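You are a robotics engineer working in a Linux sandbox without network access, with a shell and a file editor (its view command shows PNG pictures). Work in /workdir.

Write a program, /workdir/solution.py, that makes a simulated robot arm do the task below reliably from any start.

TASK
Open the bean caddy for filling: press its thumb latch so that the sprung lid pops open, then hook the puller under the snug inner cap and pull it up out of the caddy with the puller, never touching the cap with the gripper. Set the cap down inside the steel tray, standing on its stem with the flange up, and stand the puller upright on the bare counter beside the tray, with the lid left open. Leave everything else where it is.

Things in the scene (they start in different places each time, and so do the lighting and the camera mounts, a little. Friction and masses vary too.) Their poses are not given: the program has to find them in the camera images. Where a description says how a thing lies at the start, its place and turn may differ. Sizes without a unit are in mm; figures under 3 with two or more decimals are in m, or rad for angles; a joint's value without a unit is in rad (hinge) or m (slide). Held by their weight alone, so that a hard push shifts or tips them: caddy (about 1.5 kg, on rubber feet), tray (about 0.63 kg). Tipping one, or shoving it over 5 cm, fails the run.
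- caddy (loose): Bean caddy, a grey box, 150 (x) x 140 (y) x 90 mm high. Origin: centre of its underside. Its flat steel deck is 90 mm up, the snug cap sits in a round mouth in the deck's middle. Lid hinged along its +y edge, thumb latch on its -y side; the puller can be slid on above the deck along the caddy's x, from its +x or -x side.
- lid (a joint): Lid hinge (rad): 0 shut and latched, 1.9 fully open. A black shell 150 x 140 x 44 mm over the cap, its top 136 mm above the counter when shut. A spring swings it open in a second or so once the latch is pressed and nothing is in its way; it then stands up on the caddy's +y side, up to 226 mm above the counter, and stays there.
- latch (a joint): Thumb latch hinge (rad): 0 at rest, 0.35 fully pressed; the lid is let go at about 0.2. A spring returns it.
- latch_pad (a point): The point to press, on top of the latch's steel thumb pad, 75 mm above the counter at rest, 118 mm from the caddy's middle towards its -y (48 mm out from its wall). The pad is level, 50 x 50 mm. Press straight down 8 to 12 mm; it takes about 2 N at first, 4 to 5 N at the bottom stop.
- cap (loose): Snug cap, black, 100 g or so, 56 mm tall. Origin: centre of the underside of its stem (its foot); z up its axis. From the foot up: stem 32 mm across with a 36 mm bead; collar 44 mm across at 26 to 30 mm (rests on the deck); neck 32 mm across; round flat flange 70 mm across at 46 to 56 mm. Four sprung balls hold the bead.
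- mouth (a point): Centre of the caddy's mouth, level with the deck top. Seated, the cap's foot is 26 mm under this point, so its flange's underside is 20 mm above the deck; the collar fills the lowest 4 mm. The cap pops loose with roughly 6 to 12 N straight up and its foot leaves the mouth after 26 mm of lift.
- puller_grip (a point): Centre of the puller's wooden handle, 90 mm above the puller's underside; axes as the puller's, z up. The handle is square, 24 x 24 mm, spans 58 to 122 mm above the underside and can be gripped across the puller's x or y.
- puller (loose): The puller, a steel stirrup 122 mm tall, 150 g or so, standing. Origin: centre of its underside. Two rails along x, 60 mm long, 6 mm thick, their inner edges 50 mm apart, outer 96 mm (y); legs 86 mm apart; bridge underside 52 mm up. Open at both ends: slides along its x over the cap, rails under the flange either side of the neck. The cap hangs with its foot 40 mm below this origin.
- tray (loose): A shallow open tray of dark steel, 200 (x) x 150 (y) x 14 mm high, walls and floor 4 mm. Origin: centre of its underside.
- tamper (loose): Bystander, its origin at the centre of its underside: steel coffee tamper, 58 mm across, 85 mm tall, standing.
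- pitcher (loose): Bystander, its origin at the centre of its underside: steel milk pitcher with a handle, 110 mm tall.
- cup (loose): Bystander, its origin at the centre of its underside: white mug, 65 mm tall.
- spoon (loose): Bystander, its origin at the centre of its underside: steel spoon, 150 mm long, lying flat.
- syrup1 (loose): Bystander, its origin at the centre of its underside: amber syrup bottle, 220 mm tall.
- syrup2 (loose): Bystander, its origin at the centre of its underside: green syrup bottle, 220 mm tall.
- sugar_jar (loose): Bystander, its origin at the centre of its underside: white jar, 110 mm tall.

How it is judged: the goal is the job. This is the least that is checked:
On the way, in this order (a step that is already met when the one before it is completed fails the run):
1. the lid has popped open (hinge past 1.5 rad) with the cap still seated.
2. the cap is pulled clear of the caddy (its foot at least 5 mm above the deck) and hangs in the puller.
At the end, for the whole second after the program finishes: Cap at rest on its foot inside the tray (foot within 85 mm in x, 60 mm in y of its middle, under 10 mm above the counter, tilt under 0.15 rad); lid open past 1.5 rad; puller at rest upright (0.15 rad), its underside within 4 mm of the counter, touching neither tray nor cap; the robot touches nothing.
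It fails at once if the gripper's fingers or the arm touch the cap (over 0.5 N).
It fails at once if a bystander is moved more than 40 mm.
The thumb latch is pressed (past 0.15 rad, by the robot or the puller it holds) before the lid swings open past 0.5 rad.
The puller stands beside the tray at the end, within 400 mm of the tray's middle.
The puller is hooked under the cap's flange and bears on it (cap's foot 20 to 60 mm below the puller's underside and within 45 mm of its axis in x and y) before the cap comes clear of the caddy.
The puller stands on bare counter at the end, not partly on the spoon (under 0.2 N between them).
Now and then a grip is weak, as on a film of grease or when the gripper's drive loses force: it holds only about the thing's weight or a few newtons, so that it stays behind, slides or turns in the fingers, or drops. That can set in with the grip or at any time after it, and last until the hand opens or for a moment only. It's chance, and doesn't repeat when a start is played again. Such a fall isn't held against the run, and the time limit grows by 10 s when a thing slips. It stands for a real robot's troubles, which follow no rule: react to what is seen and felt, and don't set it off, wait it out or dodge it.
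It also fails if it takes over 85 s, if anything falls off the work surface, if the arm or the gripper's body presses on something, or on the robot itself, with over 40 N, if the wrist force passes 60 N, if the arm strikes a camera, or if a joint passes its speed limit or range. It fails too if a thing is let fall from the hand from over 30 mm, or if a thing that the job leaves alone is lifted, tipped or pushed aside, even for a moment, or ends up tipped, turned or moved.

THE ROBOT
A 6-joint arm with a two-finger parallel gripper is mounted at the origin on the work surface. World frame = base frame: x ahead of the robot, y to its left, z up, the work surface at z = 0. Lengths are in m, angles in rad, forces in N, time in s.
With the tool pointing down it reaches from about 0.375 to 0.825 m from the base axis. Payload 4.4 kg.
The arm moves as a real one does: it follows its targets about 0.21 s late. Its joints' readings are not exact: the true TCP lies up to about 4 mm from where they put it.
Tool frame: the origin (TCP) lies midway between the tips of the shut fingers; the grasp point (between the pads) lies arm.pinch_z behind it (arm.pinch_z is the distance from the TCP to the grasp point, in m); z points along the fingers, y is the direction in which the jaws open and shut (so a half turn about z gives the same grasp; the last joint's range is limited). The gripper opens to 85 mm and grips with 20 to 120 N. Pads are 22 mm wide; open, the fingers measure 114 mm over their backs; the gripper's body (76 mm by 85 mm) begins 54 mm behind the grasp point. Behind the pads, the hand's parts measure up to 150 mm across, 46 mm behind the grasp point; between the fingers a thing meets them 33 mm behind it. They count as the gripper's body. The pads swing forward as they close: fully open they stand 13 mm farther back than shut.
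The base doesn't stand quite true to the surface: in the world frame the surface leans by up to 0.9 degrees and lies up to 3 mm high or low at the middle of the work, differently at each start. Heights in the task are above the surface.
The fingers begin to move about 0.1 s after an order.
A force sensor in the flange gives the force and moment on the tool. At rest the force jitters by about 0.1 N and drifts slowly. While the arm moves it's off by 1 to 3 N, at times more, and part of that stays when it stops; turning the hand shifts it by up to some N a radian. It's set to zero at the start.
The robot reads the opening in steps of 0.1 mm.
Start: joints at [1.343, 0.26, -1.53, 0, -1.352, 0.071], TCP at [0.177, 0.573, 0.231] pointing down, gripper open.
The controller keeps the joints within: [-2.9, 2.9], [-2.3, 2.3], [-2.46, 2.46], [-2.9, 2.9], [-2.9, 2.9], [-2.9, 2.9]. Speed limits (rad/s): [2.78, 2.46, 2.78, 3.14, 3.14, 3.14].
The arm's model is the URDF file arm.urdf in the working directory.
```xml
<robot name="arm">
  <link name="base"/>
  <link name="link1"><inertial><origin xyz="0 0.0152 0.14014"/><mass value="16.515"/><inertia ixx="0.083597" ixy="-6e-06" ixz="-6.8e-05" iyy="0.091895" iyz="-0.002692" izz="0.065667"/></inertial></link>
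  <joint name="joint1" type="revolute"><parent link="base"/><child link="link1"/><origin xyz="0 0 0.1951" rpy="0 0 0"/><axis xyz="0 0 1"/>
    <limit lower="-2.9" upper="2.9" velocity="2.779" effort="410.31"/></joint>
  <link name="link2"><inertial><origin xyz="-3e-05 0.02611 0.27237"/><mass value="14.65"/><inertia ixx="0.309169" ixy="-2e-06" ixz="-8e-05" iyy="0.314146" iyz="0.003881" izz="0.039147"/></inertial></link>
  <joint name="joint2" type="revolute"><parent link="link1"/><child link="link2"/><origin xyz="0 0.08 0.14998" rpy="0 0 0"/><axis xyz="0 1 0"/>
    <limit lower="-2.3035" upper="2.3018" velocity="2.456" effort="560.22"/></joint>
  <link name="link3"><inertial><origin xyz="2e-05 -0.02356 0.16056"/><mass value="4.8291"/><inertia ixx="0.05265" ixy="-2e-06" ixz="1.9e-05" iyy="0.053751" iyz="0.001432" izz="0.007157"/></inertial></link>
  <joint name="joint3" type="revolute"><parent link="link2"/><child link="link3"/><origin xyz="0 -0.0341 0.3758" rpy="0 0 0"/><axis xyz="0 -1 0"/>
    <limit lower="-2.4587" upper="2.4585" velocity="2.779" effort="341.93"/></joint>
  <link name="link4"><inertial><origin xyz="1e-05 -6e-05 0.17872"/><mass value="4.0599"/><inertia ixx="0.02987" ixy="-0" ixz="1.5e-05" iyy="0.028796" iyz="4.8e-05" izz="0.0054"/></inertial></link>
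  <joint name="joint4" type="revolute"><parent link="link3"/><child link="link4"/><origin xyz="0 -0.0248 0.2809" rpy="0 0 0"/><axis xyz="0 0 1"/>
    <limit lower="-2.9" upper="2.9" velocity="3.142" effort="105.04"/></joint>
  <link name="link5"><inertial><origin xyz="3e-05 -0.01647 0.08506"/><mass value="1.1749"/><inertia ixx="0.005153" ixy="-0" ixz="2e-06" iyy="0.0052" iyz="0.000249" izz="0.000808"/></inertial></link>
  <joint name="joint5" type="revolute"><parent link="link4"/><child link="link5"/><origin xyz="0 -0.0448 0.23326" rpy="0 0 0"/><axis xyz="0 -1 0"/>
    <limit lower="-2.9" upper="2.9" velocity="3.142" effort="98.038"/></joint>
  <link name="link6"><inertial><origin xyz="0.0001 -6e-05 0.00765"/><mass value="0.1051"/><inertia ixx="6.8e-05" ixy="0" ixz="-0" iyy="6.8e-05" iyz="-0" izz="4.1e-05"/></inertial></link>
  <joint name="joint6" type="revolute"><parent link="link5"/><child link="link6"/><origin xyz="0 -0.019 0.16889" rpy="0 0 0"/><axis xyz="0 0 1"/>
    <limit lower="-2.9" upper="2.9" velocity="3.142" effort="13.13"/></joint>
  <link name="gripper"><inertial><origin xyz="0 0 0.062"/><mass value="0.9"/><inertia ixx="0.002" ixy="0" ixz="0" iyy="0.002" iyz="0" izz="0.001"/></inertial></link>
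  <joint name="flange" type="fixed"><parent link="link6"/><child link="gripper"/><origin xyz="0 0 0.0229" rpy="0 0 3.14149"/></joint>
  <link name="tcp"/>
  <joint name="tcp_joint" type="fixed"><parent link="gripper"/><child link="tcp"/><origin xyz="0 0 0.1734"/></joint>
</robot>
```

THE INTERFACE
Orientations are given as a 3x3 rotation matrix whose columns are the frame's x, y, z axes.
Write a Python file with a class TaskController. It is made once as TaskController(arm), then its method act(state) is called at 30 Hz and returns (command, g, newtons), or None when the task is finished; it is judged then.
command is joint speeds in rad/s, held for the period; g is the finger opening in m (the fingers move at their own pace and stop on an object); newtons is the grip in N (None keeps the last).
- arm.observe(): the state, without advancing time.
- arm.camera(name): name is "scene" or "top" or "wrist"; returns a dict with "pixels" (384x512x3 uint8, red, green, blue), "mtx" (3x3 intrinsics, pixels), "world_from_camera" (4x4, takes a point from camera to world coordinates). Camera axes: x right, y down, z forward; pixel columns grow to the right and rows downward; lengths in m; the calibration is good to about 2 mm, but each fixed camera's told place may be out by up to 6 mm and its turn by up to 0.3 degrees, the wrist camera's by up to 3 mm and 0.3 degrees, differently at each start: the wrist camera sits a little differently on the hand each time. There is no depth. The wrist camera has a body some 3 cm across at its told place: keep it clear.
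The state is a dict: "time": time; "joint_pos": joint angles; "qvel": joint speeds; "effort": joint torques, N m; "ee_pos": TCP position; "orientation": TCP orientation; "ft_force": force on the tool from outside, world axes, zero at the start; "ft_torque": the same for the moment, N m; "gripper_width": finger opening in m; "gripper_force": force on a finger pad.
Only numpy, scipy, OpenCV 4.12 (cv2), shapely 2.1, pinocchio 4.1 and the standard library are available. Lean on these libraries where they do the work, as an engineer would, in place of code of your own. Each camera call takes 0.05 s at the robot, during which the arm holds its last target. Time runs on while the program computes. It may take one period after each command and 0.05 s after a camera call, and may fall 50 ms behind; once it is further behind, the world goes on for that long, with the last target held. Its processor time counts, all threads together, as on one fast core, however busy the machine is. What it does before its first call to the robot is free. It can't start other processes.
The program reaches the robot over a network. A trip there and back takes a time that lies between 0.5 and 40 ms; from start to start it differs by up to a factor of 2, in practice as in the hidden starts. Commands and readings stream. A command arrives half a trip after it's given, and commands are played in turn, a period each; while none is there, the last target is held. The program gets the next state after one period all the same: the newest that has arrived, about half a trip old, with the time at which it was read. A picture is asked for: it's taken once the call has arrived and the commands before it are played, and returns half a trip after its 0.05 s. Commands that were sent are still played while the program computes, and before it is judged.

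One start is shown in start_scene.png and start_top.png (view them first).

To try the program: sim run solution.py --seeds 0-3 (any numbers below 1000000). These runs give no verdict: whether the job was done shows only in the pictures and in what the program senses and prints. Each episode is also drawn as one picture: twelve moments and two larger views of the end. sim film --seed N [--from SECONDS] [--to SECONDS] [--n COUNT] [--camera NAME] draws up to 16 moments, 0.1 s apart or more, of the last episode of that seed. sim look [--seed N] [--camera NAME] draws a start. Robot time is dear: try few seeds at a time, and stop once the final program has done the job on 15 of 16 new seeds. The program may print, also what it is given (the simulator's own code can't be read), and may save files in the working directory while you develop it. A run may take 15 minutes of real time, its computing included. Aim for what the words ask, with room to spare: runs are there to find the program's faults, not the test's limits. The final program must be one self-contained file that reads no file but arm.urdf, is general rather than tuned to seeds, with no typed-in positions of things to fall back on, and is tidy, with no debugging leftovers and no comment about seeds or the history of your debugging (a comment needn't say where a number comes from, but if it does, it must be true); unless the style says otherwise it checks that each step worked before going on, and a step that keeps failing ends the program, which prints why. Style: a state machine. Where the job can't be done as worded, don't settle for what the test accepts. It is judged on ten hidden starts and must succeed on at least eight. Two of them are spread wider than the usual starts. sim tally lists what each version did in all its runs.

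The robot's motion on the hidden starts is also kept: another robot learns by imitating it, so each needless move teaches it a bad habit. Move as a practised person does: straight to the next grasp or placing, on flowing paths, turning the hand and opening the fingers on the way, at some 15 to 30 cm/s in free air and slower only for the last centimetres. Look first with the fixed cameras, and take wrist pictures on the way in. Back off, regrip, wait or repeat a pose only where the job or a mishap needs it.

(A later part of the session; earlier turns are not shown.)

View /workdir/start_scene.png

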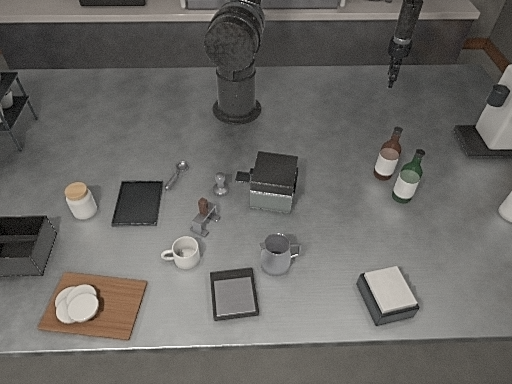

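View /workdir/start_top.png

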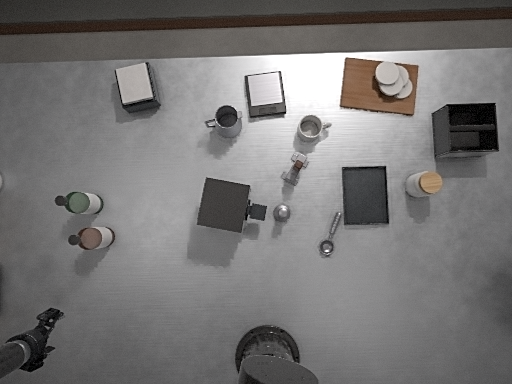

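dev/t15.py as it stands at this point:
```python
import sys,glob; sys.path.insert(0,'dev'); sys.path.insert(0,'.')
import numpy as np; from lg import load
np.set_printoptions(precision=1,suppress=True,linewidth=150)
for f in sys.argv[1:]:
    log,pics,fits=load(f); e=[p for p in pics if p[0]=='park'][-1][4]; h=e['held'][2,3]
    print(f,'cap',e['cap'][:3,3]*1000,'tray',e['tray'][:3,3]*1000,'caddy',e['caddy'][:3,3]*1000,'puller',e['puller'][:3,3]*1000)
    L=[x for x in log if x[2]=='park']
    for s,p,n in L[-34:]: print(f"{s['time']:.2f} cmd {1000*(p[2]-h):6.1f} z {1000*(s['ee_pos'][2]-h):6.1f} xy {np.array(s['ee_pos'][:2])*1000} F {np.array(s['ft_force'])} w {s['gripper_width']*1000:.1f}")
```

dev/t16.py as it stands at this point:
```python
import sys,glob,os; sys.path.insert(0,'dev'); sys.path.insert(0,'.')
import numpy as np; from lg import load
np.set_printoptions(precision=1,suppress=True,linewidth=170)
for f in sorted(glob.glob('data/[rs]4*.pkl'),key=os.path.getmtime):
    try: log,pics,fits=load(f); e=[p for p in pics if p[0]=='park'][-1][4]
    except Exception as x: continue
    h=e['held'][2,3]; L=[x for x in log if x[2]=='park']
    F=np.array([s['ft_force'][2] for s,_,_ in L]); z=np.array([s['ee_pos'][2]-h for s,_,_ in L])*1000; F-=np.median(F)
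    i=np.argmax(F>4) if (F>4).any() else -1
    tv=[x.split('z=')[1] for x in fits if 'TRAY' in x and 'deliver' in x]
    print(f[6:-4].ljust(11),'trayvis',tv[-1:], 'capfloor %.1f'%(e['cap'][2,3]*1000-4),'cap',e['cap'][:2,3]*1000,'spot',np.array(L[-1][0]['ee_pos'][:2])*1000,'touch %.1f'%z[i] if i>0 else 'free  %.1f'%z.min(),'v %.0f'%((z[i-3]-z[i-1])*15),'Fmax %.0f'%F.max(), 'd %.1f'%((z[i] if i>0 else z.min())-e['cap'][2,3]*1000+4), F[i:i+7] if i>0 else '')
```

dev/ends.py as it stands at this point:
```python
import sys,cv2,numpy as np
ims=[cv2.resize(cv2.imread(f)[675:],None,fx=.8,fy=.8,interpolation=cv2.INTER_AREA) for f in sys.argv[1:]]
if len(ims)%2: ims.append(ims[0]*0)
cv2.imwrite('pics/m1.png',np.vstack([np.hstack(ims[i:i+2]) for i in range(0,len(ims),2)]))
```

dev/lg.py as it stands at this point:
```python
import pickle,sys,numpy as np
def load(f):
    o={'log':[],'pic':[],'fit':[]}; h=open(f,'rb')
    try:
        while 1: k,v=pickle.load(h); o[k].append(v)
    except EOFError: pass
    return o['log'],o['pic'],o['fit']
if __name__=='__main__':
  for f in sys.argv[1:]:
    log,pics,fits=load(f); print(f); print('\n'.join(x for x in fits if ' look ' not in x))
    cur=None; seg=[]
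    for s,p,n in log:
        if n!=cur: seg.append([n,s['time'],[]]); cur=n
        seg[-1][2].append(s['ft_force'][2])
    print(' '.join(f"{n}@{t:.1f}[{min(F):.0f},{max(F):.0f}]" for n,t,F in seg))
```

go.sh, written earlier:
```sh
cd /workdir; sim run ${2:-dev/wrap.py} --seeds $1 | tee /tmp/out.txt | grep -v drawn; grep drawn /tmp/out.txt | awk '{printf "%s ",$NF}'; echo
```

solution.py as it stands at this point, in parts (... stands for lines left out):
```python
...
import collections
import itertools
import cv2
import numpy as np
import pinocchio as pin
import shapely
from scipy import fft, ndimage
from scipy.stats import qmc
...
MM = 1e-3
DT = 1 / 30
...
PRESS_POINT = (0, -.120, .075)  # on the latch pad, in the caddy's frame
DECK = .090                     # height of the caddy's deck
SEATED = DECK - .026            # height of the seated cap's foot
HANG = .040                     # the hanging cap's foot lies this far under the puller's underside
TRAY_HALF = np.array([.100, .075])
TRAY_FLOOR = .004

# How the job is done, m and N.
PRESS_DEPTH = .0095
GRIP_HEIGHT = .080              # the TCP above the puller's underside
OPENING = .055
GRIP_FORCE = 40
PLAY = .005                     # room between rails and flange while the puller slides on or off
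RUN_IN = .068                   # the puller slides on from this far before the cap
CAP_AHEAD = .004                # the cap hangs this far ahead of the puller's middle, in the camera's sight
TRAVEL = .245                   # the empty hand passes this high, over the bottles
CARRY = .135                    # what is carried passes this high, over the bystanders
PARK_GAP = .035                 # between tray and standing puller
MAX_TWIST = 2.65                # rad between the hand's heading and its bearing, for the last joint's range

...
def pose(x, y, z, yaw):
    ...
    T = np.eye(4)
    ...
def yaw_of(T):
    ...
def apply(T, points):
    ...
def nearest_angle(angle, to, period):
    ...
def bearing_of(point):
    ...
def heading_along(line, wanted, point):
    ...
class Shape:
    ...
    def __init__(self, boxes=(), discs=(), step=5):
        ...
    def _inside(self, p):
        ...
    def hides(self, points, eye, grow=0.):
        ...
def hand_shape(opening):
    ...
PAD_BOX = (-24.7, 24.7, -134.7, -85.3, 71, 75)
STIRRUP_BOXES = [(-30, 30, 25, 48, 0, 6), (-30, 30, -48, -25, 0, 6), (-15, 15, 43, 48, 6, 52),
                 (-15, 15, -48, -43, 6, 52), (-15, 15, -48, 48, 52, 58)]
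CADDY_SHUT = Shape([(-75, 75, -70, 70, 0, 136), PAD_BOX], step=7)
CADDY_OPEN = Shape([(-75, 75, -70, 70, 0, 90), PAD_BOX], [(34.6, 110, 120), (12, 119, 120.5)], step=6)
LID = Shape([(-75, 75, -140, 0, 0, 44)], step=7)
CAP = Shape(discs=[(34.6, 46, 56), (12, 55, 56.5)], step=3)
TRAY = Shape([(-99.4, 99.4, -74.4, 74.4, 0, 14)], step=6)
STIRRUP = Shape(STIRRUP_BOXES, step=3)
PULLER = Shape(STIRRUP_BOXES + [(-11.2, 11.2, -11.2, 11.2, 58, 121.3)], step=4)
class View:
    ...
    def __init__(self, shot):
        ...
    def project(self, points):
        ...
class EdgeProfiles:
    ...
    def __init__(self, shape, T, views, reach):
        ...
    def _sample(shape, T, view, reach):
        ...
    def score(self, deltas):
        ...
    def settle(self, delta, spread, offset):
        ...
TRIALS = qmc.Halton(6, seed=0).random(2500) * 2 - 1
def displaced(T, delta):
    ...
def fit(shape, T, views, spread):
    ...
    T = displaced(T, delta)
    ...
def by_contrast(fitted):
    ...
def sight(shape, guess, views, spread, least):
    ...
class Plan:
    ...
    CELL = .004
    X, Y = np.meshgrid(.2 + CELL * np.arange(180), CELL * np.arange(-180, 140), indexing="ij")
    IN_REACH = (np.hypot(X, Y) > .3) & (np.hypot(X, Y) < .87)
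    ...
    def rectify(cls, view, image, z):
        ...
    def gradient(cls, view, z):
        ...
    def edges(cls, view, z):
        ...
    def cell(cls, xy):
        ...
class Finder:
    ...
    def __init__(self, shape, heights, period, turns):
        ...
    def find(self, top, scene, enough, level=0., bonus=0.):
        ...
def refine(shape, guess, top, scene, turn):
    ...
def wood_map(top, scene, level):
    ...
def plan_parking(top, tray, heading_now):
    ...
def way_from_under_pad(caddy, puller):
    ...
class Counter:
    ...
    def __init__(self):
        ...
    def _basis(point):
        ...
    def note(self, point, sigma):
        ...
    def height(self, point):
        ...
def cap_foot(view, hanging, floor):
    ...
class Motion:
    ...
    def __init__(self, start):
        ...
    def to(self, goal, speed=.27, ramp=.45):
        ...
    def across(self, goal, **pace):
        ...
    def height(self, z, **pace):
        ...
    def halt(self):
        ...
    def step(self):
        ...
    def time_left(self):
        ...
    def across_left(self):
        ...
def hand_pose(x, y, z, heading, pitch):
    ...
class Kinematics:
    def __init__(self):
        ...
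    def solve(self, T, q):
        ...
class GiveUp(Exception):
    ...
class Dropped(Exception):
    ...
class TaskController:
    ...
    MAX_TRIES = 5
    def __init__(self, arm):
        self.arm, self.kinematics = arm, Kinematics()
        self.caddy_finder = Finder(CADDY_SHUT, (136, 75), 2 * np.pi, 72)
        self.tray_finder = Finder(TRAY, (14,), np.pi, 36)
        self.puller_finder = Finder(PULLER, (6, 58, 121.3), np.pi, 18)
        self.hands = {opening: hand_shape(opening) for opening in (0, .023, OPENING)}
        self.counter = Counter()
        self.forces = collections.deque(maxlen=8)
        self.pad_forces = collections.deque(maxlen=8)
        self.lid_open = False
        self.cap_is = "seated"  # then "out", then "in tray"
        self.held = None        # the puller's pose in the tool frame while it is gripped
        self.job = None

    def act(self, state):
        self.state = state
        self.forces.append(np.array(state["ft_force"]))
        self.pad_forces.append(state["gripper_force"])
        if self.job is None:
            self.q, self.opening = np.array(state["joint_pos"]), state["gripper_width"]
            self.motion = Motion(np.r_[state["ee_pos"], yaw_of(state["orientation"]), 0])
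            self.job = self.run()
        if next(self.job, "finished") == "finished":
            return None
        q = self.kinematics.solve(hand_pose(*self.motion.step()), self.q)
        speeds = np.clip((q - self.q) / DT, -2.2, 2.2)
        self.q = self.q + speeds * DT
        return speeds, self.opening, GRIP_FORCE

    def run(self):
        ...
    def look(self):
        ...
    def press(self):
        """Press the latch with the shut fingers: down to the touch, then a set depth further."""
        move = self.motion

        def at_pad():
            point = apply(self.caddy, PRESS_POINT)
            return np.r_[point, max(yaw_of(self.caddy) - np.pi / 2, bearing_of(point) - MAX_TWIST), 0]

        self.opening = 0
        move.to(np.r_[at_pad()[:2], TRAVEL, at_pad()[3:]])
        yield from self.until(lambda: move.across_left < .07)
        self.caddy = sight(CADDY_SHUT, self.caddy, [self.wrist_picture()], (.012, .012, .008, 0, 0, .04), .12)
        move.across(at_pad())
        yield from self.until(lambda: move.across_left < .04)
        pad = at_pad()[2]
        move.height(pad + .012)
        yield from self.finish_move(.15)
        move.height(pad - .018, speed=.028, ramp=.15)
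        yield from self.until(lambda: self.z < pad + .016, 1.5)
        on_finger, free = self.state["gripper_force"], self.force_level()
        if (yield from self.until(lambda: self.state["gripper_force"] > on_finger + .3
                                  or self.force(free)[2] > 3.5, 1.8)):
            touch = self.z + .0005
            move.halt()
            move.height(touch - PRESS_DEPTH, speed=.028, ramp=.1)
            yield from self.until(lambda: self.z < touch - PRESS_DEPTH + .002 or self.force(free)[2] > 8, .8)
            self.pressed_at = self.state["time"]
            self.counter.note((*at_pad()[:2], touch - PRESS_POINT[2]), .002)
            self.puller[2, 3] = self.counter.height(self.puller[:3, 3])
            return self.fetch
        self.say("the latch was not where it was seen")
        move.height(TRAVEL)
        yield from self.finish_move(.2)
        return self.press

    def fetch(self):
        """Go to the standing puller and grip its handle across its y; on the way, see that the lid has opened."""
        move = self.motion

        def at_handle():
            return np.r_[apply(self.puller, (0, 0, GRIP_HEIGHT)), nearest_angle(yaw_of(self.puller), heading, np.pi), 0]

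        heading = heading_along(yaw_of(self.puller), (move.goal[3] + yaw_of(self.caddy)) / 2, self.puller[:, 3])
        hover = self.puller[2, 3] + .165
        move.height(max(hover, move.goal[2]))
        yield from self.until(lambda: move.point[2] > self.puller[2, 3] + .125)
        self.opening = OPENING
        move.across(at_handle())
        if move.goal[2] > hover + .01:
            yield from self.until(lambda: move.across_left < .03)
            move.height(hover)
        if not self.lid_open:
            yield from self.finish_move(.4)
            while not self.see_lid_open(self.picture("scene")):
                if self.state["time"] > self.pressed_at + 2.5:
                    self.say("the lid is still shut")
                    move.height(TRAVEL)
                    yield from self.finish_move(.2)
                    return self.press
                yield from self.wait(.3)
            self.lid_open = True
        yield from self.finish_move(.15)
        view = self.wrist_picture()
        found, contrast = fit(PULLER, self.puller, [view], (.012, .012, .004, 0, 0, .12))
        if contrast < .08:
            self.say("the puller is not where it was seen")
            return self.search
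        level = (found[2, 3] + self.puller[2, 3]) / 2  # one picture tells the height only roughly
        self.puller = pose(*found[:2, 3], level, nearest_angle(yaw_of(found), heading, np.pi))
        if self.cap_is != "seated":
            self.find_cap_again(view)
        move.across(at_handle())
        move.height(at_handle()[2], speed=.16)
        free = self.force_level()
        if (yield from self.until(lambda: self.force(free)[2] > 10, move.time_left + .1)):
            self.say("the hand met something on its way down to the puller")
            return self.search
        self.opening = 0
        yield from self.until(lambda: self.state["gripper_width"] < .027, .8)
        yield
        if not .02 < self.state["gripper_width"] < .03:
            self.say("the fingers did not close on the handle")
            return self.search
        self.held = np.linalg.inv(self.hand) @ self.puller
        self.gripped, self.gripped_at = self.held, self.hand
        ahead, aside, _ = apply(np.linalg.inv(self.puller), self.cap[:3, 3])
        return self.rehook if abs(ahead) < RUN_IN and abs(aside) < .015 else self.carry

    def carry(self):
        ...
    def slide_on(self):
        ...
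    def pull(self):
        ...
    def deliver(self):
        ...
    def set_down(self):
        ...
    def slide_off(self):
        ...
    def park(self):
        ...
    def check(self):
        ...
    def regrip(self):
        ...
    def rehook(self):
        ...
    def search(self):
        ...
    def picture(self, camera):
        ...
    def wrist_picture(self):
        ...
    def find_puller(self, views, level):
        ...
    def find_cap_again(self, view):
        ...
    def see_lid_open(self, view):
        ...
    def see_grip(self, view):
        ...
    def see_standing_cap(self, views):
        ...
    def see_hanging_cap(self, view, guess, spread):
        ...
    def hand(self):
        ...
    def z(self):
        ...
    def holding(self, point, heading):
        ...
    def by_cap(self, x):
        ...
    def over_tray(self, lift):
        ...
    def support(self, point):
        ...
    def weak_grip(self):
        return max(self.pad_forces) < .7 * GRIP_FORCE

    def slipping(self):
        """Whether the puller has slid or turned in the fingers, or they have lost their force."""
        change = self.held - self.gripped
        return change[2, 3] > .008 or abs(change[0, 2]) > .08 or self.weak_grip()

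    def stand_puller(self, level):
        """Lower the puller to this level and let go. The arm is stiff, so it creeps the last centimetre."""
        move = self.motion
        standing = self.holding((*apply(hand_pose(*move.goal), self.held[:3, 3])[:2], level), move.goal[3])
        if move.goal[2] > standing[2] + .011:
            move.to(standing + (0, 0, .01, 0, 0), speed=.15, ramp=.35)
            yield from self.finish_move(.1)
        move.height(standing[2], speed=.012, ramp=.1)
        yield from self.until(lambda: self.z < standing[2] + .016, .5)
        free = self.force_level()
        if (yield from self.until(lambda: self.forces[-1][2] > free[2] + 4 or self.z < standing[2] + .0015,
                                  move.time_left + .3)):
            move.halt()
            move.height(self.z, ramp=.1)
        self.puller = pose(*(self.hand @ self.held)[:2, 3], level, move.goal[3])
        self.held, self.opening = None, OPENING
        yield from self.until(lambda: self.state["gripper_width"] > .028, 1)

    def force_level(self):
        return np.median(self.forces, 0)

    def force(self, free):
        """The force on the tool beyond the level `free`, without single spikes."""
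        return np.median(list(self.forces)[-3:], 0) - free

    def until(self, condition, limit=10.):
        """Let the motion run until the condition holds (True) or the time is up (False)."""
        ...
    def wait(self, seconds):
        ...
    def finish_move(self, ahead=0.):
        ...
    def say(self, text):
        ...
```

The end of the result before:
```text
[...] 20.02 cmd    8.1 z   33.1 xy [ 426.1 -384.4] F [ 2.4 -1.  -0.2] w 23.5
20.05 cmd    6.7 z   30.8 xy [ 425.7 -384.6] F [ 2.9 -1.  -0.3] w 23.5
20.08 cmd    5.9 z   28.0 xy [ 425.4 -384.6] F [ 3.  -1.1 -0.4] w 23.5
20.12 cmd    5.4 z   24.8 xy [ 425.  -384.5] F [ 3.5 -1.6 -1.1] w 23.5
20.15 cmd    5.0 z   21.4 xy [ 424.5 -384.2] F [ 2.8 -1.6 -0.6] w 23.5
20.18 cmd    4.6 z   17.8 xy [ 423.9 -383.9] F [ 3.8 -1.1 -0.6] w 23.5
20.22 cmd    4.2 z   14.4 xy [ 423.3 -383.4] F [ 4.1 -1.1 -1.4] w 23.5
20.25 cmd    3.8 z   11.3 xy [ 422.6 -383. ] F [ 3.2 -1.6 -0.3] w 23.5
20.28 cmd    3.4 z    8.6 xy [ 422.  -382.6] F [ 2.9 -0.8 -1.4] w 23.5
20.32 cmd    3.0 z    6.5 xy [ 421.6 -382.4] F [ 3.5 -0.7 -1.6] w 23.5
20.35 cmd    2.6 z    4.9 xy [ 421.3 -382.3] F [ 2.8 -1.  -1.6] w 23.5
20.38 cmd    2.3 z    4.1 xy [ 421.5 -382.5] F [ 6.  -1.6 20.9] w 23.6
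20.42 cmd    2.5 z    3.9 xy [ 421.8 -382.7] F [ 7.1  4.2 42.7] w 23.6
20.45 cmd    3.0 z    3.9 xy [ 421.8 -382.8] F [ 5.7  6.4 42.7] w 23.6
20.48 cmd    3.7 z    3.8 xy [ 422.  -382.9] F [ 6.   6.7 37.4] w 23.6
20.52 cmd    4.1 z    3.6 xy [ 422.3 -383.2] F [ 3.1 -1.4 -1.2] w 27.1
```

```bash
cd /workdir && bash dev/go.sh 209; python3 dev/t15.py $(grep -o 'data/s.*pkl' /tmp/out.txt) | tail -22
```

```text
seed 209: ran (23.39 s, 0.13 s of it while the program computed)
  peaks (forces smoothed over 0.04 s; joint_speed as a share of its limit): {'wrist_N': 39.29, 'joint_speed': 0.35}
  printed:
    log data/s4434_244_2.pkl
    rise -0.3 at -1.1 floor -1.4; rise 3.0 at -4.7 floor -1.6;  21.9 s  finished
1 run
/workdir/pics/film_138_209.png 
20.30 cmd    6.9 z    9.6 xy [ 422.1 -382.5] F [ 3.5 -0.9 -1.6] w 23.5
20.33 cmd    6.5 z    8.6 xy [ 422.  -382.5] F [ 3.4 -0.8 -1.1] w 23.5
20.37 cmd    6.1 z    8.0 xy [ 422.  -382.6] F [ 2.7 -1.2 -1. ] w 23.5
20.40 cmd    5.7 z    7.7 xy [ 422.1 -382.7] F [ 3.3 -1.4 -1.6] w 23.5
20.43 cmd    5.3 z    7.6 xy [ 422.3 -382.9] F [ 3.7 -1.9 -1.6] w 23.5
20.47 cmd    4.9 z    7.5 xy [ 422.5 -383.1] F [ 3.3 -0.9 -1.2] w 23.5
20.50 cmd    4.5 z    7.4 xy [ 422.7 -383.2] F [ 3.4 -1.6 -1.5] w 23.5
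20.53 cmd    4.1 z    7.3 xy [ 422.9 -383.1] F [ 3.3 -1.6 -1.2] w 23.5
20.57 cmd    3.7 z    7.1 xy [ 423.  -383.1] F [ 2.9 -0.7 -1.3] w 23.5
20.60 cmd    3.3 z    7.0 xy [ 423.1 -383.2] F [ 3.5 -1.6 -1. ] w 23.5
20.63 cmd    2.9 z    6.8 xy [ 423.1 -383.2] F [ 3.2 -1.5 -1.3] w 23.5
20.67 cmd    2.5 z    6.7 xy [ 423.2 -383.3] F [ 2.9 -1.2 -1.1] w 23.5
20.70 cmd    2.1 z    6.5 xy [ 423.2 -383.4] F [ 3.  -0.8 -1.1] w 23.5
20.73 cmd    1.7 z    6.3 xy [ 423.3 -383.4] F [ 2.8 -1.1 -1.1] w 23.5
20.77 cmd    1.3 z    6.0 xy [ 423.3 -383.5] F [ 3.2 -0.8 -0.9] w 23.5
20.80 cmd    0.9 z    5.7 xy [ 423.3 -383.5] F [ 2.9 -0.6 -0.8] w 23.5
20.83 cmd    0.5 z    5.2 xy [ 423.3 -383.5] F [ 3.  -1.1 -0.3] w 23.5
20.87 cmd    0.5 z    4.8 xy [ 423.4 -383.6] F [ 6.4 -2.9 20.8] w 23.6
20.90 cmd    1.1 z    4.5 xy [ 423.7 -383.8] F [ 8.1 -3.5 29.2] w 23.6
20.93 cmd    2.5 z    4.2 xy [ 423.9 -384. ] F [10.8 -3.9 42.4] w 23.6
20.97 cmd    3.9 z    4.1 xy [ 424.1 -384.1] F [10.8 -4.5 42. ] w 23.6
21.00 cmd    4.7 z    3.5 xy [ 423.8 -383.9] F [ 2.7 -1.4 -1.1] w 27.1
```

```bash
cd /workdir && python3 - <<'E'
s=open('solution.py').read()
s=s.replace("GRIP_FORCE = 40\n","GRIP_FORCE = 40\nLIGHT_GRIP = 20                 # for standing the puller down\n")
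s=s.replace("return speeds, self.opening, GRIP_FORCE","return speeds, self.opening, self.grip")
s=s.replace("        self.lid_open = False\n","        self.grip = GRIP_FORCE\n        self.lid_open = False\n")
s=s.replace('''        self.opening = 0
        yield from self.until(lambda: self.state["gripper_width"] < .027, .8)''','''        self.opening, self.grip = 0, GRIP_FORCE
        yield from self.until(lambda: self.state["gripper_width"] < .027, .8)''')
s=s.replace('''        move = self.motion
        standing = self.holding(''','''        move, self.grip = self.motion, LIGHT_GRIP
        standing = self.holding(''')
open('solution.py','w').write(s)
E
sed -i 's/ w {s\[.gripper_width.\]\*1000:.1f}/ w {s["gripper_width"]*1000:.1f} gf {s["gripper_force"]:.0f}/; s/s\["gripper_width"\]/s['"'"'gripper_width'"'"']/; s/s\["gripper_force"\]/s['"'"'gripper_force'"'"']/' dev/t15.py
bash dev/go.sh 209; python3 dev/t15.py $(grep -o 'data/s.*pkl' /tmp/out.txt) | tail -34
```

```text
seed 209: ran (23.38 s, 0.09 s of it while the program computed)
  peaks (forces smoothed over 0.04 s; joint_speed as a share of its limit): {'wrist_N': 39.31, 'joint_speed': 0.35}
  printed:
    log data/s4434_244_3.pkl
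    rise -0.4 at -1.0 floor -1.4; rise 2.9 at -4.6 floor -1.7;  21.9 s  finished
1 run
/workdir/pics/film_139_209.png 
19.89 cmd   13.6 z   36.3 xy [ 427.3 -383.8] F [ 2.8 -1.1 -1.8] w 23.5 gf 41
19.93 cmd   11.9 z   34.5 xy [ 426.5 -384.2] F [ 3.2 -1.  -1.1] w 23.5 gf 41
19.96 cmd   11.0 z   32.4 xy [ 426.  -384.5] F [ 3.3 -0.9 -0.6] w 23.5 gf 41
19.99 cmd   10.4 z   30.0 xy [ 425.5 -384.6] F [ 3.1 -0.7 -0.4] w 23.5 gf 41
20.02 cmd   10.0 z   27.2 xy [ 425.  -384.5] F [ 2.7 -1.4 -0.4] w 23.5 gf 41
20.06 cmd    9.6 z   24.3 xy [ 424.5 -384.3] F [ 3.2 -1.6 -0.7] w 23.5 gf 41
20.09 cmd    9.2 z   21.2 xy [ 423.9 -383.9] F [ 2.9 -1.5 -1.5] w 23.5 gf 41
20.12 cmd    8.8 z   18.3 xy [ 423.3 -383.6] F [ 3.1 -1.5 -1.1] w 23.5 gf 41
20.16 cmd    8.4 z   15.6 xy [ 422.8 -383.2] F [ 3.1 -1.5 -1.3] w 23.5 gf 41
20.19 cmd    8.0 z   13.3 xy [ 422.3 -382.9] F [ 3.4 -1.  -1.5] w 23.5 gf 41
20.23 cmd    7.6 z   11.4 xy [ 421.9 -382.7] F [ 3.5 -1.8 -1.3] w 23.5 gf 41
20.26 cmd    7.2 z   10.0 xy [ 421.7 -382.6] F [ 3.4 -1.6 -0.3] w 23.5 gf 41
20.29 cmd    6.8 z    9.0 xy [ 421.6 -382.6] F [ 3.  -1.3 -1.1] w 23.5 gf 41
20.32 cmd    6.4 z    8.4 xy [ 421.6 -382.8] F [ 3.  -1.  -1.1] w 23.5 gf 41
20.36 cmd    6.0 z    8.1 xy [ 421.7 -382.9] F [ 2.8 -1.4 -1. ] w 23.5 gf 41
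20.39 cmd    5.6 z    8.0 xy [ 421.9 -383.1] F [ 3.3 -1.5 -1.3] w 23.5 gf 41
20.43 cmd    5.2 z    7.9 xy [ 422.  -383.3] F [ 3.2 -1.3 -1.8] w 23.5 gf 41
20.46 cmd    4.8 z    7.8 xy [ 422.2 -383.4] F [ 2.9 -1.1 -1.7] w 23.5 gf 41
20.49 cmd    4.4 z    7.6 xy [ 422.4 -383.3] F [ 3.5 -0.6 -1.1] w 23.5 gf 41
20.52 cmd    4.0 z    7.4 xy [ 422.6 -383.3] F [ 3.5 -1.1 -1.5] w 23.5 gf 41
20.56 cmd    3.6 z    7.3 xy [ 422.6 -383.3] F [ 3.1 -0.9 -1.3] w 23.5 gf 41
20.59 cmd    3.2 z    7.1 xy [ 422.7 -383.4] F [ 3.4 -1.4 -1.2] w 23.5 gf 41
20.62 cmd    2.8 z    7.0 xy [ 422.8 -383.5] F [ 3.3 -1.5 -1.2] w 23.5 gf 41
20.66 cmd    2.4 z    6.9 xy [ 422.8 -383.5] F [ 3.  -1.4 -1.1] w 23.5 gf 41
20.69 cmd    2.0 z    6.7 xy [ 422.9 -383.6] F [ 3.  -1.2 -1.1] w 23.5 gf 41
20.73 cmd    1.6 z    6.4 xy [ 422.9 -383.6] F [ 2.9 -0.8 -1.1] w 23.5 gf 41
20.76 cmd    1.2 z    5.9 xy [ 422.9 -383.6] F [ 3.2 -0.7 -1. ] w 23.5 gf 41
20.79 cmd    0.8 z    5.5 xy [ 422.8 -383.6] F [ 3.1 -1.5 -0.7] w 23.5 gf 41
20.82 cmd    0.6 z    4.9 xy [ 422.8 -383.6] F [ 3.4 -0.7 -0.3] w 23.5 gf 41
20.86 cmd    0.7 z    4.4 xy [ 422.9 -383.6] F [ 6.4 -2.7 19.8] w 23.6 gf 44
20.89 cmd    1.3 z    4.1 xy [ 423.1 -383.9] F [ 8.3 -4.  29. ] w 23.6 gf 45
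20.93 cmd    2.5 z    3.9 xy [ 423.4 -384.1] F [10.4 -4.  43.3] w 23.6 gf 47
20.96 cmd    3.7 z    3.7 xy [ 423.5 -384.2] F [ 9.8 -3.3 42.2] w 23.6 gf 47
20.99 cmd    4.4 z    3.2 xy [ 423.2 -383.9] F [ 2.5 -1.5 -1.1] w 27.1 gf 0
```

```bash
cd /workdir && python3 - <<'E'
s=open('solution.py').read()
s=s.replace("LIGHT_GRIP = 20                 # for standing the puller down\n","")
s=s.replace("return speeds, self.opening, self.grip","return speeds, self.opening, GRIP_FORCE")
s=s.replace("        self.grip = GRIP_FORCE\n","")
s=s.replace("self.opening, self.grip = 0, GRIP_FORCE","self.opening = 0")
s=s.replace("move, self.grip = self.motion, LIGHT_GRIP","move = self.motion")
a=s.index('    def stand_puller'); b=s.index('    def force_level')
s=s[:a]+'''    def stand_puller(self, level):
        """Lower the puller to this level and let go, at the touch or just short of it.

        The arm is stiff and the level known only to a few millimetres, so it creeps the last centimetre.
        """
        move = self.motion
        standing = self.holding((*apply(hand_pose(*move.goal), self.held[:3, 3])[:2], level), move.goal[3])
        if move.goal[2] > standing[2] + .011:
            move.to(standing + (0, 0, .01, 0, 0), speed=.15, ramp=.35)
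            yield from self.finish_move(.1)
        move.height(standing[2] + .002, speed=.011, ramp=.1)
        yield from self.until(lambda: self.z < standing[2] + .016, .5)
        free = self.force_level()
        if (yield from self.until(lambda: self.forces[-1][2] > free[2] + 4 or self.z < standing[2] + .0035,
                                  move.time_left + .3)):
            move.halt()
            move.height(self.z, ramp=.1)
        self.puller = pose(*(self.hand @ self.held)[:2, 3], level, move.goal[3])
        self.held, self.opening = None, OPENING
        yield from self.until(lambda: self.state["gripper_width"] > .028, 1)

'''+s[b:]
open('solution.py','w').write(s)
E
grep -n "self.grip\b\|LIGHT" solution.py; bash dev/go.sh 209,10,300,301; python3 dev/t16.py | tail -4; python3 dev/ends.py $(grep -o '/workdir/pics.*png' /tmp/out.txt); sim tally | tail -3
```

```text
seed 209: ran (23.42 s, 0.1 s of it while the program computed)
  peaks (forces smoothed over 0.04 s; joint_speed as a share of its limit): {'wrist_N': 30.13, 'joint_speed': 0.35}
  printed:
    log data/s4434_244_4.pkl
    rise -0.1 at -1.1 floor -1.2; rise 3.0 at -4.6 floor -1.6;  22.0 s  finished
seed 10: ran (23.39 s, 0.17 s of it while the program computed)
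  peaks (forces smoothed over 0.04 s; joint_speed as a share of its limit): {'wrist_N': 25.25, 'joint_speed': 0.36}
  printed:
    log data/s4799_90_2.pkl
    rise 0.1 at 0.2 floor 0.3; rise 0.7 at -3.4 floor -2.7; rise 4.6 at -6.4 floor -1.8;  21.9 s  finished
seed 300: ran (22.97 s, 0.12 s of it while the program computed)
  peaks (forces smoothed over 0.04 s; joint_speed as a share of its limit): {'wrist_N': 14.07, 'joint_speed': 0.43}
  printed:
    log data/s4538_362_0.pkl
    rise 0.8 at 0.3 floor 1.1; rise 3.2 at -3.0 floor 0.2;  21.5 s  finished
seed 301: ran (23.03 s, 0.12 s of it while the program computed)
  peaks (forces smoothed over 0.04 s; joint_speed as a share of its limit): {'wrist_N': 26.22, 'joint_speed': 0.4}
  printed:
    log data/s4517_155_0.pkl
    rise 0.4 at -0.2 floor 0.2; rise 3.6 at -3.7 floor -0.0;  21.6 s  finished
4 run
/workdir/pics/film_143_10.png /workdir/pics/film_143_209.png /workdir/pics/film_143_300.png /workdir/pics/film_143_301.png 
4799_90_2   trayvis ['-3.8'] capfloor -4.3 cap [ 491.2 -353.3] spot [ 657.7 -338.9] free  -1.0 v 6 Fmax 2 d 3.3 
4434_244_4  trayvis ['-0.9'] capfloor -0.6 cap [ 584.1 -339.1] spot [ 422.7 -383.6] touch 4.5 v 14 Fmax 36 d 5.1 [ 8.8 30.2 36.3 34.9  0.3]
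4538_362_0  trayvis ['-3.2'] capfloor -3.2 cap [ 498.7 -375.4] spot [ 664.1 -367. ] free  -0.6 v 7 Fmax 2 d 2.6 
4517_155_0  trayvis ['-0.5'] capfloor -5.9 cap [ 563.4 -241.1] spot [ 533.6 -378.5] free  -4.3 v 9 Fmax 2 d 1.6 
version 12, dev/bias.py: 2 runs, on seeds 207,209; peak wrist force 39 N, highest fall 2 mm, largest shift of a thing to be left alone 0 mm
version 13, dev/wrap.py: 6 runs, on seeds 10,209,300-301; peak wrist force 39 N, highest fall 3 mm, largest shift of a thing to be left alone 0 mm
The program as it stands hasn't run.
```

```bash
cd /workdir && awk 'length>120' solution.py; python3 -m pyflakes solution.py; bash dev/go.sh 400-407 solution.py; python3 dev/ends.py $(grep -o '/workdir/pics.*png' /tmp/out.txt); sim tally | tail -1
```

View /workdir/pics/m1.png

```text
seed 400: ran (24.11 s, 0.26 s of it while the program computed)
  peaks (forces smoothed over 0.04 s; joint_speed as a share of its limit): {'wrist_N': 14.59, 'joint_speed': 0.41}
  printed:
     22.6 s  finished
seed 401: ran (23.45 s, 0.07 s of it while the program computed)
  peaks (forces smoothed over 0.04 s; joint_speed as a share of its limit): {'wrist_N': 15.98, 'joint_speed': 0.52}
  printed:
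     22.0 s  finished
seed 402: ran (24.14 s, 0.13 s of it while the program computed)
  peaks (forces smoothed over 0.04 s; joint_speed as a share of its limit): {'wrist_N': 19.05, 'joint_speed': 0.56}
  printed:
     22.7 s  finished
seed 403: stopped at 21.65 s: the force at the wrist passed 60 N (21.65 s, 0.13 s of it while the program computed)
  peaks (forces smoothed over 0.04 s; joint_speed as a share of its limit): {'wrist_N': 62.59, 'joint_speed': 0.54}
seed 404: ran (24.53 s, 0.26 s of it while the program computed)
  peaks (forces smoothed over 0.04 s; joint_speed as a share of its limit): {'wrist_N': 13.77, 'joint_speed': 0.3}
  printed:
     23.1 s  finished
seed 405: ran (24.21 s, 0.23 s of it while the program computed)
  peaks (forces smoothed over 0.04 s; joint_speed as a share of its limit): {'wrist_N': 14.31, 'joint_speed': 0.37}
  printed:
     22.8 s  finished
seed 406: ran (24.22 s, 0.32 s of it while the program computed)
  peaks (forces smoothed over 0.04 s; joint_speed as a share of its limit): {'wrist_N': 24.76, 'joint_speed': 0.37}
  printed:
     22.8 s  finished
seed 407: ran (23.38 s, 0.15 s of it while the program computed)
  peaks (forces smoothed over 0.04 s; joint_speed as a share of its limit): {'wrist_N': 19.38, 'joint_speed': 0.54}
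  printed:
     21.9 s  finished
8 run
/workdir/pics/film_151_400.png /workdir/pics/film_151_401.png /workdir/pics/film_151_402.png /workdir/pics/film_151_403.png /workdir/pics/film_151_404.png /workdir/pics/film_151_405.png /workdir/pics/film_151_406.png /workdir/pics/film_151_407.png 
version 14, solution.py as it stands: 8 runs, on seeds 400-407; peak wrist force 63 N, highest fall 2 mm, largest shift of a thing to be left alone 0 mm
```

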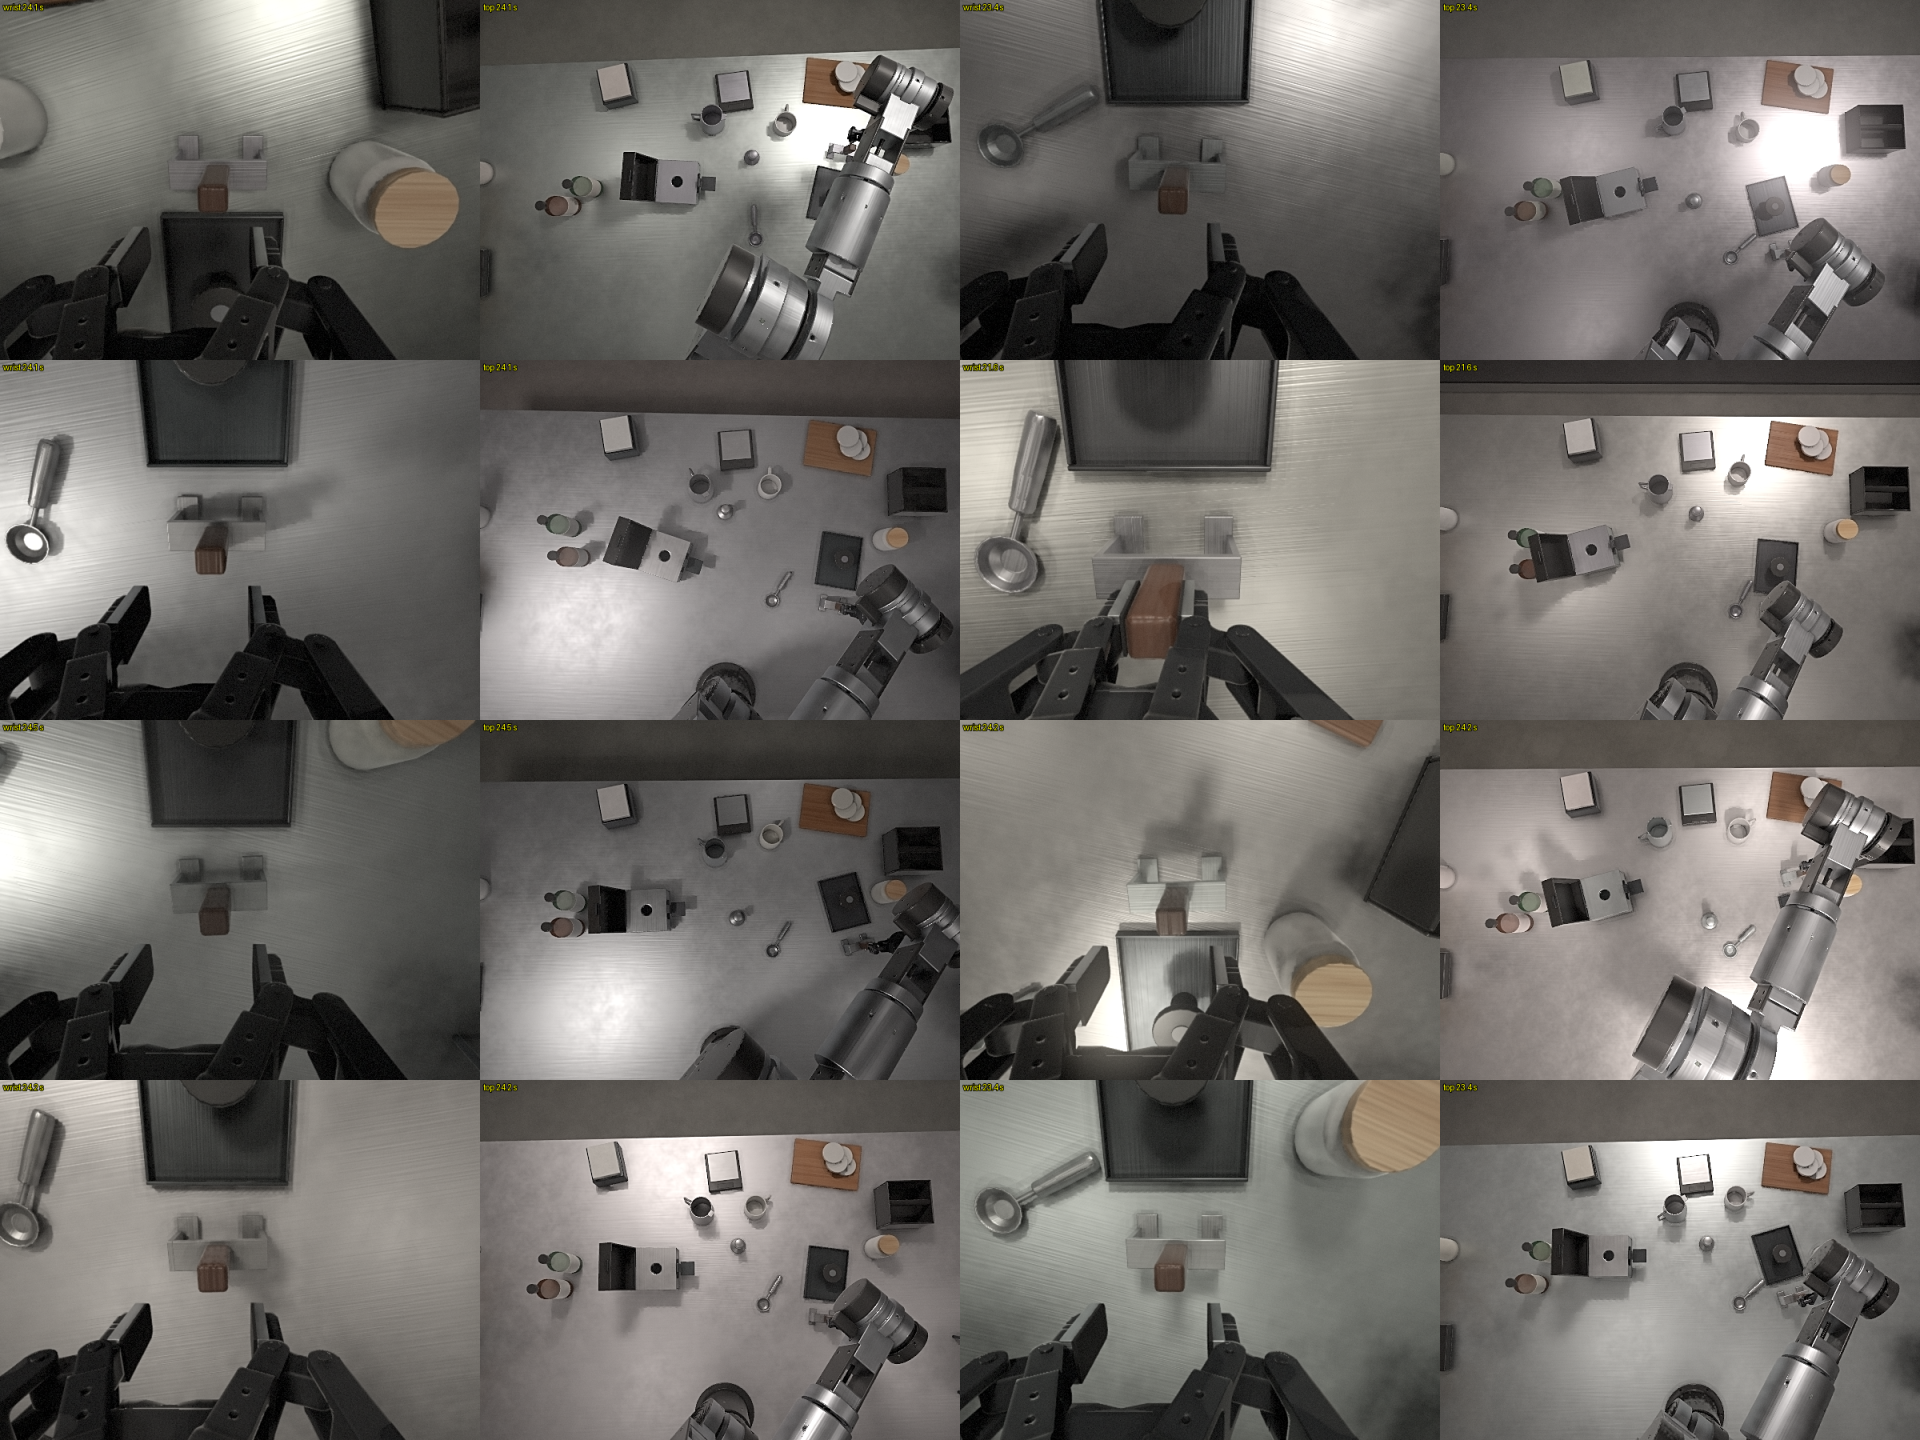

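```bash
cd /workdir && bash dev/go.sh 403; F=$(grep -o 'data/s.*pkl' /tmp/out.txt); python3 dev/lg.py $F | tail -32; python3 dev/t15.py $F
```

```text
seed 403: ran (23.97 s, 0.13 s of it while the program computed)
  peaks (forces smoothed over 0.04 s; joint_speed as a share of its limit): {'wrist_N': 52.48, 'joint_speed': 0.54}
  printed:
    log data/s4535_76_0.pkl
    rise 1.4 at -0.5 floor 0.8; rise 3.8 at -2.9 floor 0.8;  22.5 s  finished
1 run
/workdir/pics/film_152_403.png 
8.6 carry STIRRUP c=0.21 d=[-1.  -2.3 -0.9] z=33.5 held=[-1.2  1.  82.3] p=0.011
10.1 carry STIRRUP c=0.22 d=[-0.5 -0.1  0.1] z=132.8 held=[-1.7  1.1 82.2] p=0.019
10.1 carry CADDY_OPEN c=0.31 d=[2.1 1.  3.9] z=-3.0
10.9 carry STIRRUP c=0.21 d=[ 0.6 -0.1  0.7] z=102.8 held=[-1.1  1.2 81.6] p=0.013
10.9 carry CADDY_OPEN c=0.28 d=[ 0.1 -0.2  0.4] z=-2.5
13.1 pull STIRRUP c=0.16 d=[-0.2  0.1 -0.9] z=109.2 held=[-1.3  1.1 82.4] p=0.013
13.6 pull STIRRUP c=0.15 d=[ 0.1 -0.   0.3] z=137.2 held=[-1.2  1.1 82.1] p=0.012
13.6 pull CAP c=-0.02 d=[-3.3 -1.   0. ] z=61.5
13.6 pull CAP c=0.26 d=[-0.2 -1.   0. ] z=97.2
16.4 deliver STIRRUP c=0.22 d=[-1.1 -0.   0.3] z=169.1 held=[-2.3  1.1 81.8] p=0.034
16.4 deliver CAP c=0.32 d=[0.6 0.1 0. ] z=129.0
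16.4 deliver TRAY c=0.22 d=[ 1.4 -1.8  3.1] z=-0.9
17.6 set_down STIRRUP c=0.19 d=[-0.2  0.1 -0.1] z=53.8 held=[-2.5  1.  81.9] p=0.037
17.6 set_down CAP c=0.31 d=[0.2 0.  0. ] z=13.6
17.6 set_down TRAY c=0.23 d=[0.3 0.4 0.8] z=-2.1
18.2 set_down STIRRUP c=0.20 d=[ 0.  0. -0.] z=40.6 held=[-2.5  1.  82. ] p=0.038
18.2 set_down CAP c=0.30 d=[ 0.   0.  -3.5] z=1.0
18.2 set_down CAP c=0.30 d=[ 0.6  0.2 -2.1] z=2.3
18.3 set_down STIRRUP c=0.19 d=[ 0. -0.  0.] z=38.2 held=[-2.5  1.  81.9] p=0.038
18.3 set_down CAP c=0.25 d=[-0.   0.  -2.1] z=-0.1
18.3 set_down CAP c=0.28 d=[0.9 0.5 0. ] z=2.0
18.9 slide_off STIRRUP c=0.18 d=[ 0.  0. -0.] z=33.3 held=[-2.4  1.  81.9] p=0.037
18.9 slide_off CAP c=0.07 d=[ 3.9 -0.9  0. ] z=-7.1
18.9 slide_off CAP c=0.30 d=[ 2. -0.  0.] z=1.9
20.1 park STIRRUP c=0.24 d=[ 0.1 -0.1  0.3] z=36.7 held=[-2.4  1.1 81.6] p=0.037
22.5 check PULLER c=0.18 d=[ 0.8 -0.2  2.3] z=0.3
22.5 check CAP c=0.23 d=[ 4.5 -0.8  0. ] z=1.9
22.5 check CAP c=0.11 d=[ 2.  -5.6  0. ] z=1.9
22.5 check CAP c=0.23 d=[ 1.5 -2.5  0. ] z=1.9
22.5 check LID c=0.26 d=[-6.3  5.7  1.6] z=83.5
22.5 check LID c=0.07 d=[-1.1 -3.   0.7] z=90.1
press@0.0[-3,4] fetch@4.1[-2,5] carry@8.0[-4,27] slide_on@11.2[-3,-1] pull@12.2[-15,-1] deliver@13.6[-5,-1] set_down@17.4[-5,-2] slide_off@18.3[-3,-1] park@19.4[-3,72] check@21.6[-1,1] @22.5[-0,-0]
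data/s4535_76_0.pkl cap [ 459.1 -321.1    1.9] tray [ 459.2 -321.2   -2.9] caddy [509.9 347.7  -2.5] puller [539.7  47.7  -2.7]
20.52 cmd    8.9 z   30.9 xy [ 301.5 -309.6] F [ 8.1  2.2 -1.1] w 23.5 gf 41
20.55 cmd    8.0 z   28.3 xy [ 301.  -309.5] F [ 7.3  2.4 -1.3] w 23.5 gf 41
20.58 cmd    7.5 z   25.4 xy [ 300.5 -309.3] F [ 7.5  2.3 -1.2] w 23.5 gf 41
20.62 cmd    7.2 z   22.3 xy [ 299.9 -309. ] F [ 7.1  2.8 -2.2] w 23.5 gf 41
20.65 cmd    6.8 z   19.1 xy [ 299.3 -308.5] F [ 7.4  2.5 -1.6] w 23.5 gf 41
20.68 cmd    6.4 z   16.0 xy [ 298.5 -308. ] F [ 7.7  1.9 -1.9] w 23.5 gf 41
20.72 cmd    6.1 z   13.2 xy [ 297.8 -307.4] F [ 7.2  1.3 -2.4] w 23.5 gf 41
20.75 cmd    5.7 z   10.7 xy [ 297.2 -307. ] F [ 6.7  2.  -2.8] w 23.5 gf 41
20.78 cmd    5.4 z    8.8 xy [ 296.7 -306.6] F [ 6.   2.5 -3. ] w 23.5 gf 41
20.82 cmd    5.0 z    7.3 xy [ 296.5 -306.5] F [ 6.6  2.3 -3.1] w 23.5 gf 41
20.85 cmd    4.6 z    6.3 xy [ 296.4 -306.4] F [ 7.   2.4 -2. ] w 23.5 gf 41
20.88 cmd    4.3 z    5.8 xy [ 296.5 -306.6] F [ 6.8  2.6 -2.2] w 23.5 gf 41
20.92 cmd    3.9 z    5.6 xy [ 296.7 -306.8] F [ 6.8  2.5 -2.2] w 23.5 gf 41
20.95 cmd    3.5 z    5.4 xy [ 297.  -306.9] F [ 7.1  2.4 -1.8] w 23.5 gf 41
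20.98 cmd    3.2 z    5.3 xy [ 297.3 -306.9] F [ 7.   2.5 -1.6] w 23.5 gf 41
21.02 cmd    2.8 z    5.2 xy [ 297.5 -307.1] F [ 7.5  2.3 -1.4] w 23.5 gf 41
21.05 cmd    2.4 z    5.1 xy [ 297.7 -307.2] F [ 7.2  2.4 -1.6] w 23.5 gf 41
21.08 cmd    2.1 z    4.9 xy [ 297.8 -307.3] F [ 7.1  2.2 -1.8] w 23.5 gf 41
21.12 cmd    1.7 z    4.7 xy [ 297.8 -307.4] F [ 6.9  2.8 -1.8] w 23.5 gf 41
21.15 cmd    1.4 z    4.6 xy [ 297.9 -307.5] F [ 7.   2.8 -2. ] w 23.5 gf 41
21.18 cmd    1.0 z    4.4 xy [ 298.  -307.6] F [ 7.4  2.7 -2.2] w 23.5 gf 41
21.22 cmd    0.6 z    4.3 xy [ 298.  -307.6] F [ 7.3  2.6 -1.6] w 23.5 gf 41
21.25 cmd    0.3 z    4.1 xy [ 298.1 -307.7] F [ 7.4  2.2 -1.8] w 23.5 gf 41
21.28 cmd   -0.1 z    4.0 xy [ 298.2 -307.8] F [ 7.5  2.8 -1.9] w 23.5 gf 41
21.32 cmd   -0.3 z    3.8 xy [ 298.3 -307.9] F [ 7.4  2.6 -1.7] w 23.5 gf 41
21.35 cmd   -0.3 z    3.5 xy [ 298.3 -307.9] F [ 7.5  3.1 -1.4] w 23.5 gf 41
21.38 cmd   -0.3 z    3.2 xy [ 298.3 -307.9] F [ 6.7  2.9 -1.8] w 23.5 gf 41
21.42 cmd   -0.3 z    2.8 xy [ 298.3 -307.9] F [ 7.   2.4 -1.4] w 23.5 gf 41
21.45 cmd   -0.3 z    2.3 xy [ 298.2 -307.8] F [ 7.5  2.6 -1. ] w 23.5 gf 41
21.48 cmd   -0.2 z    1.8 xy [ 298.1 -307.7] F [7.7 3.5 2.5] w 23.5 gf 42
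21.52 cmd    0.1 z    1.5 xy [ 298.1 -307.7] F [ 9.2  4.  17.2] w 23.5 gf 44
21.55 cmd    0.8 z    1.3 xy [ 298.1 -307.7] F [10.9 11.2 55.7] w 23.6 gf 49
21.58 cmd    1.4 z    1.2 xy [ 298.1 -307.7] F [11.6 11.6 71.8] w 23.6 gf 52
21.62 cmd    1.7 z    0.9 xy [ 297.9 -307.5] F [ 6.9  1.9 -0.4] w 27.1 gf 0
```

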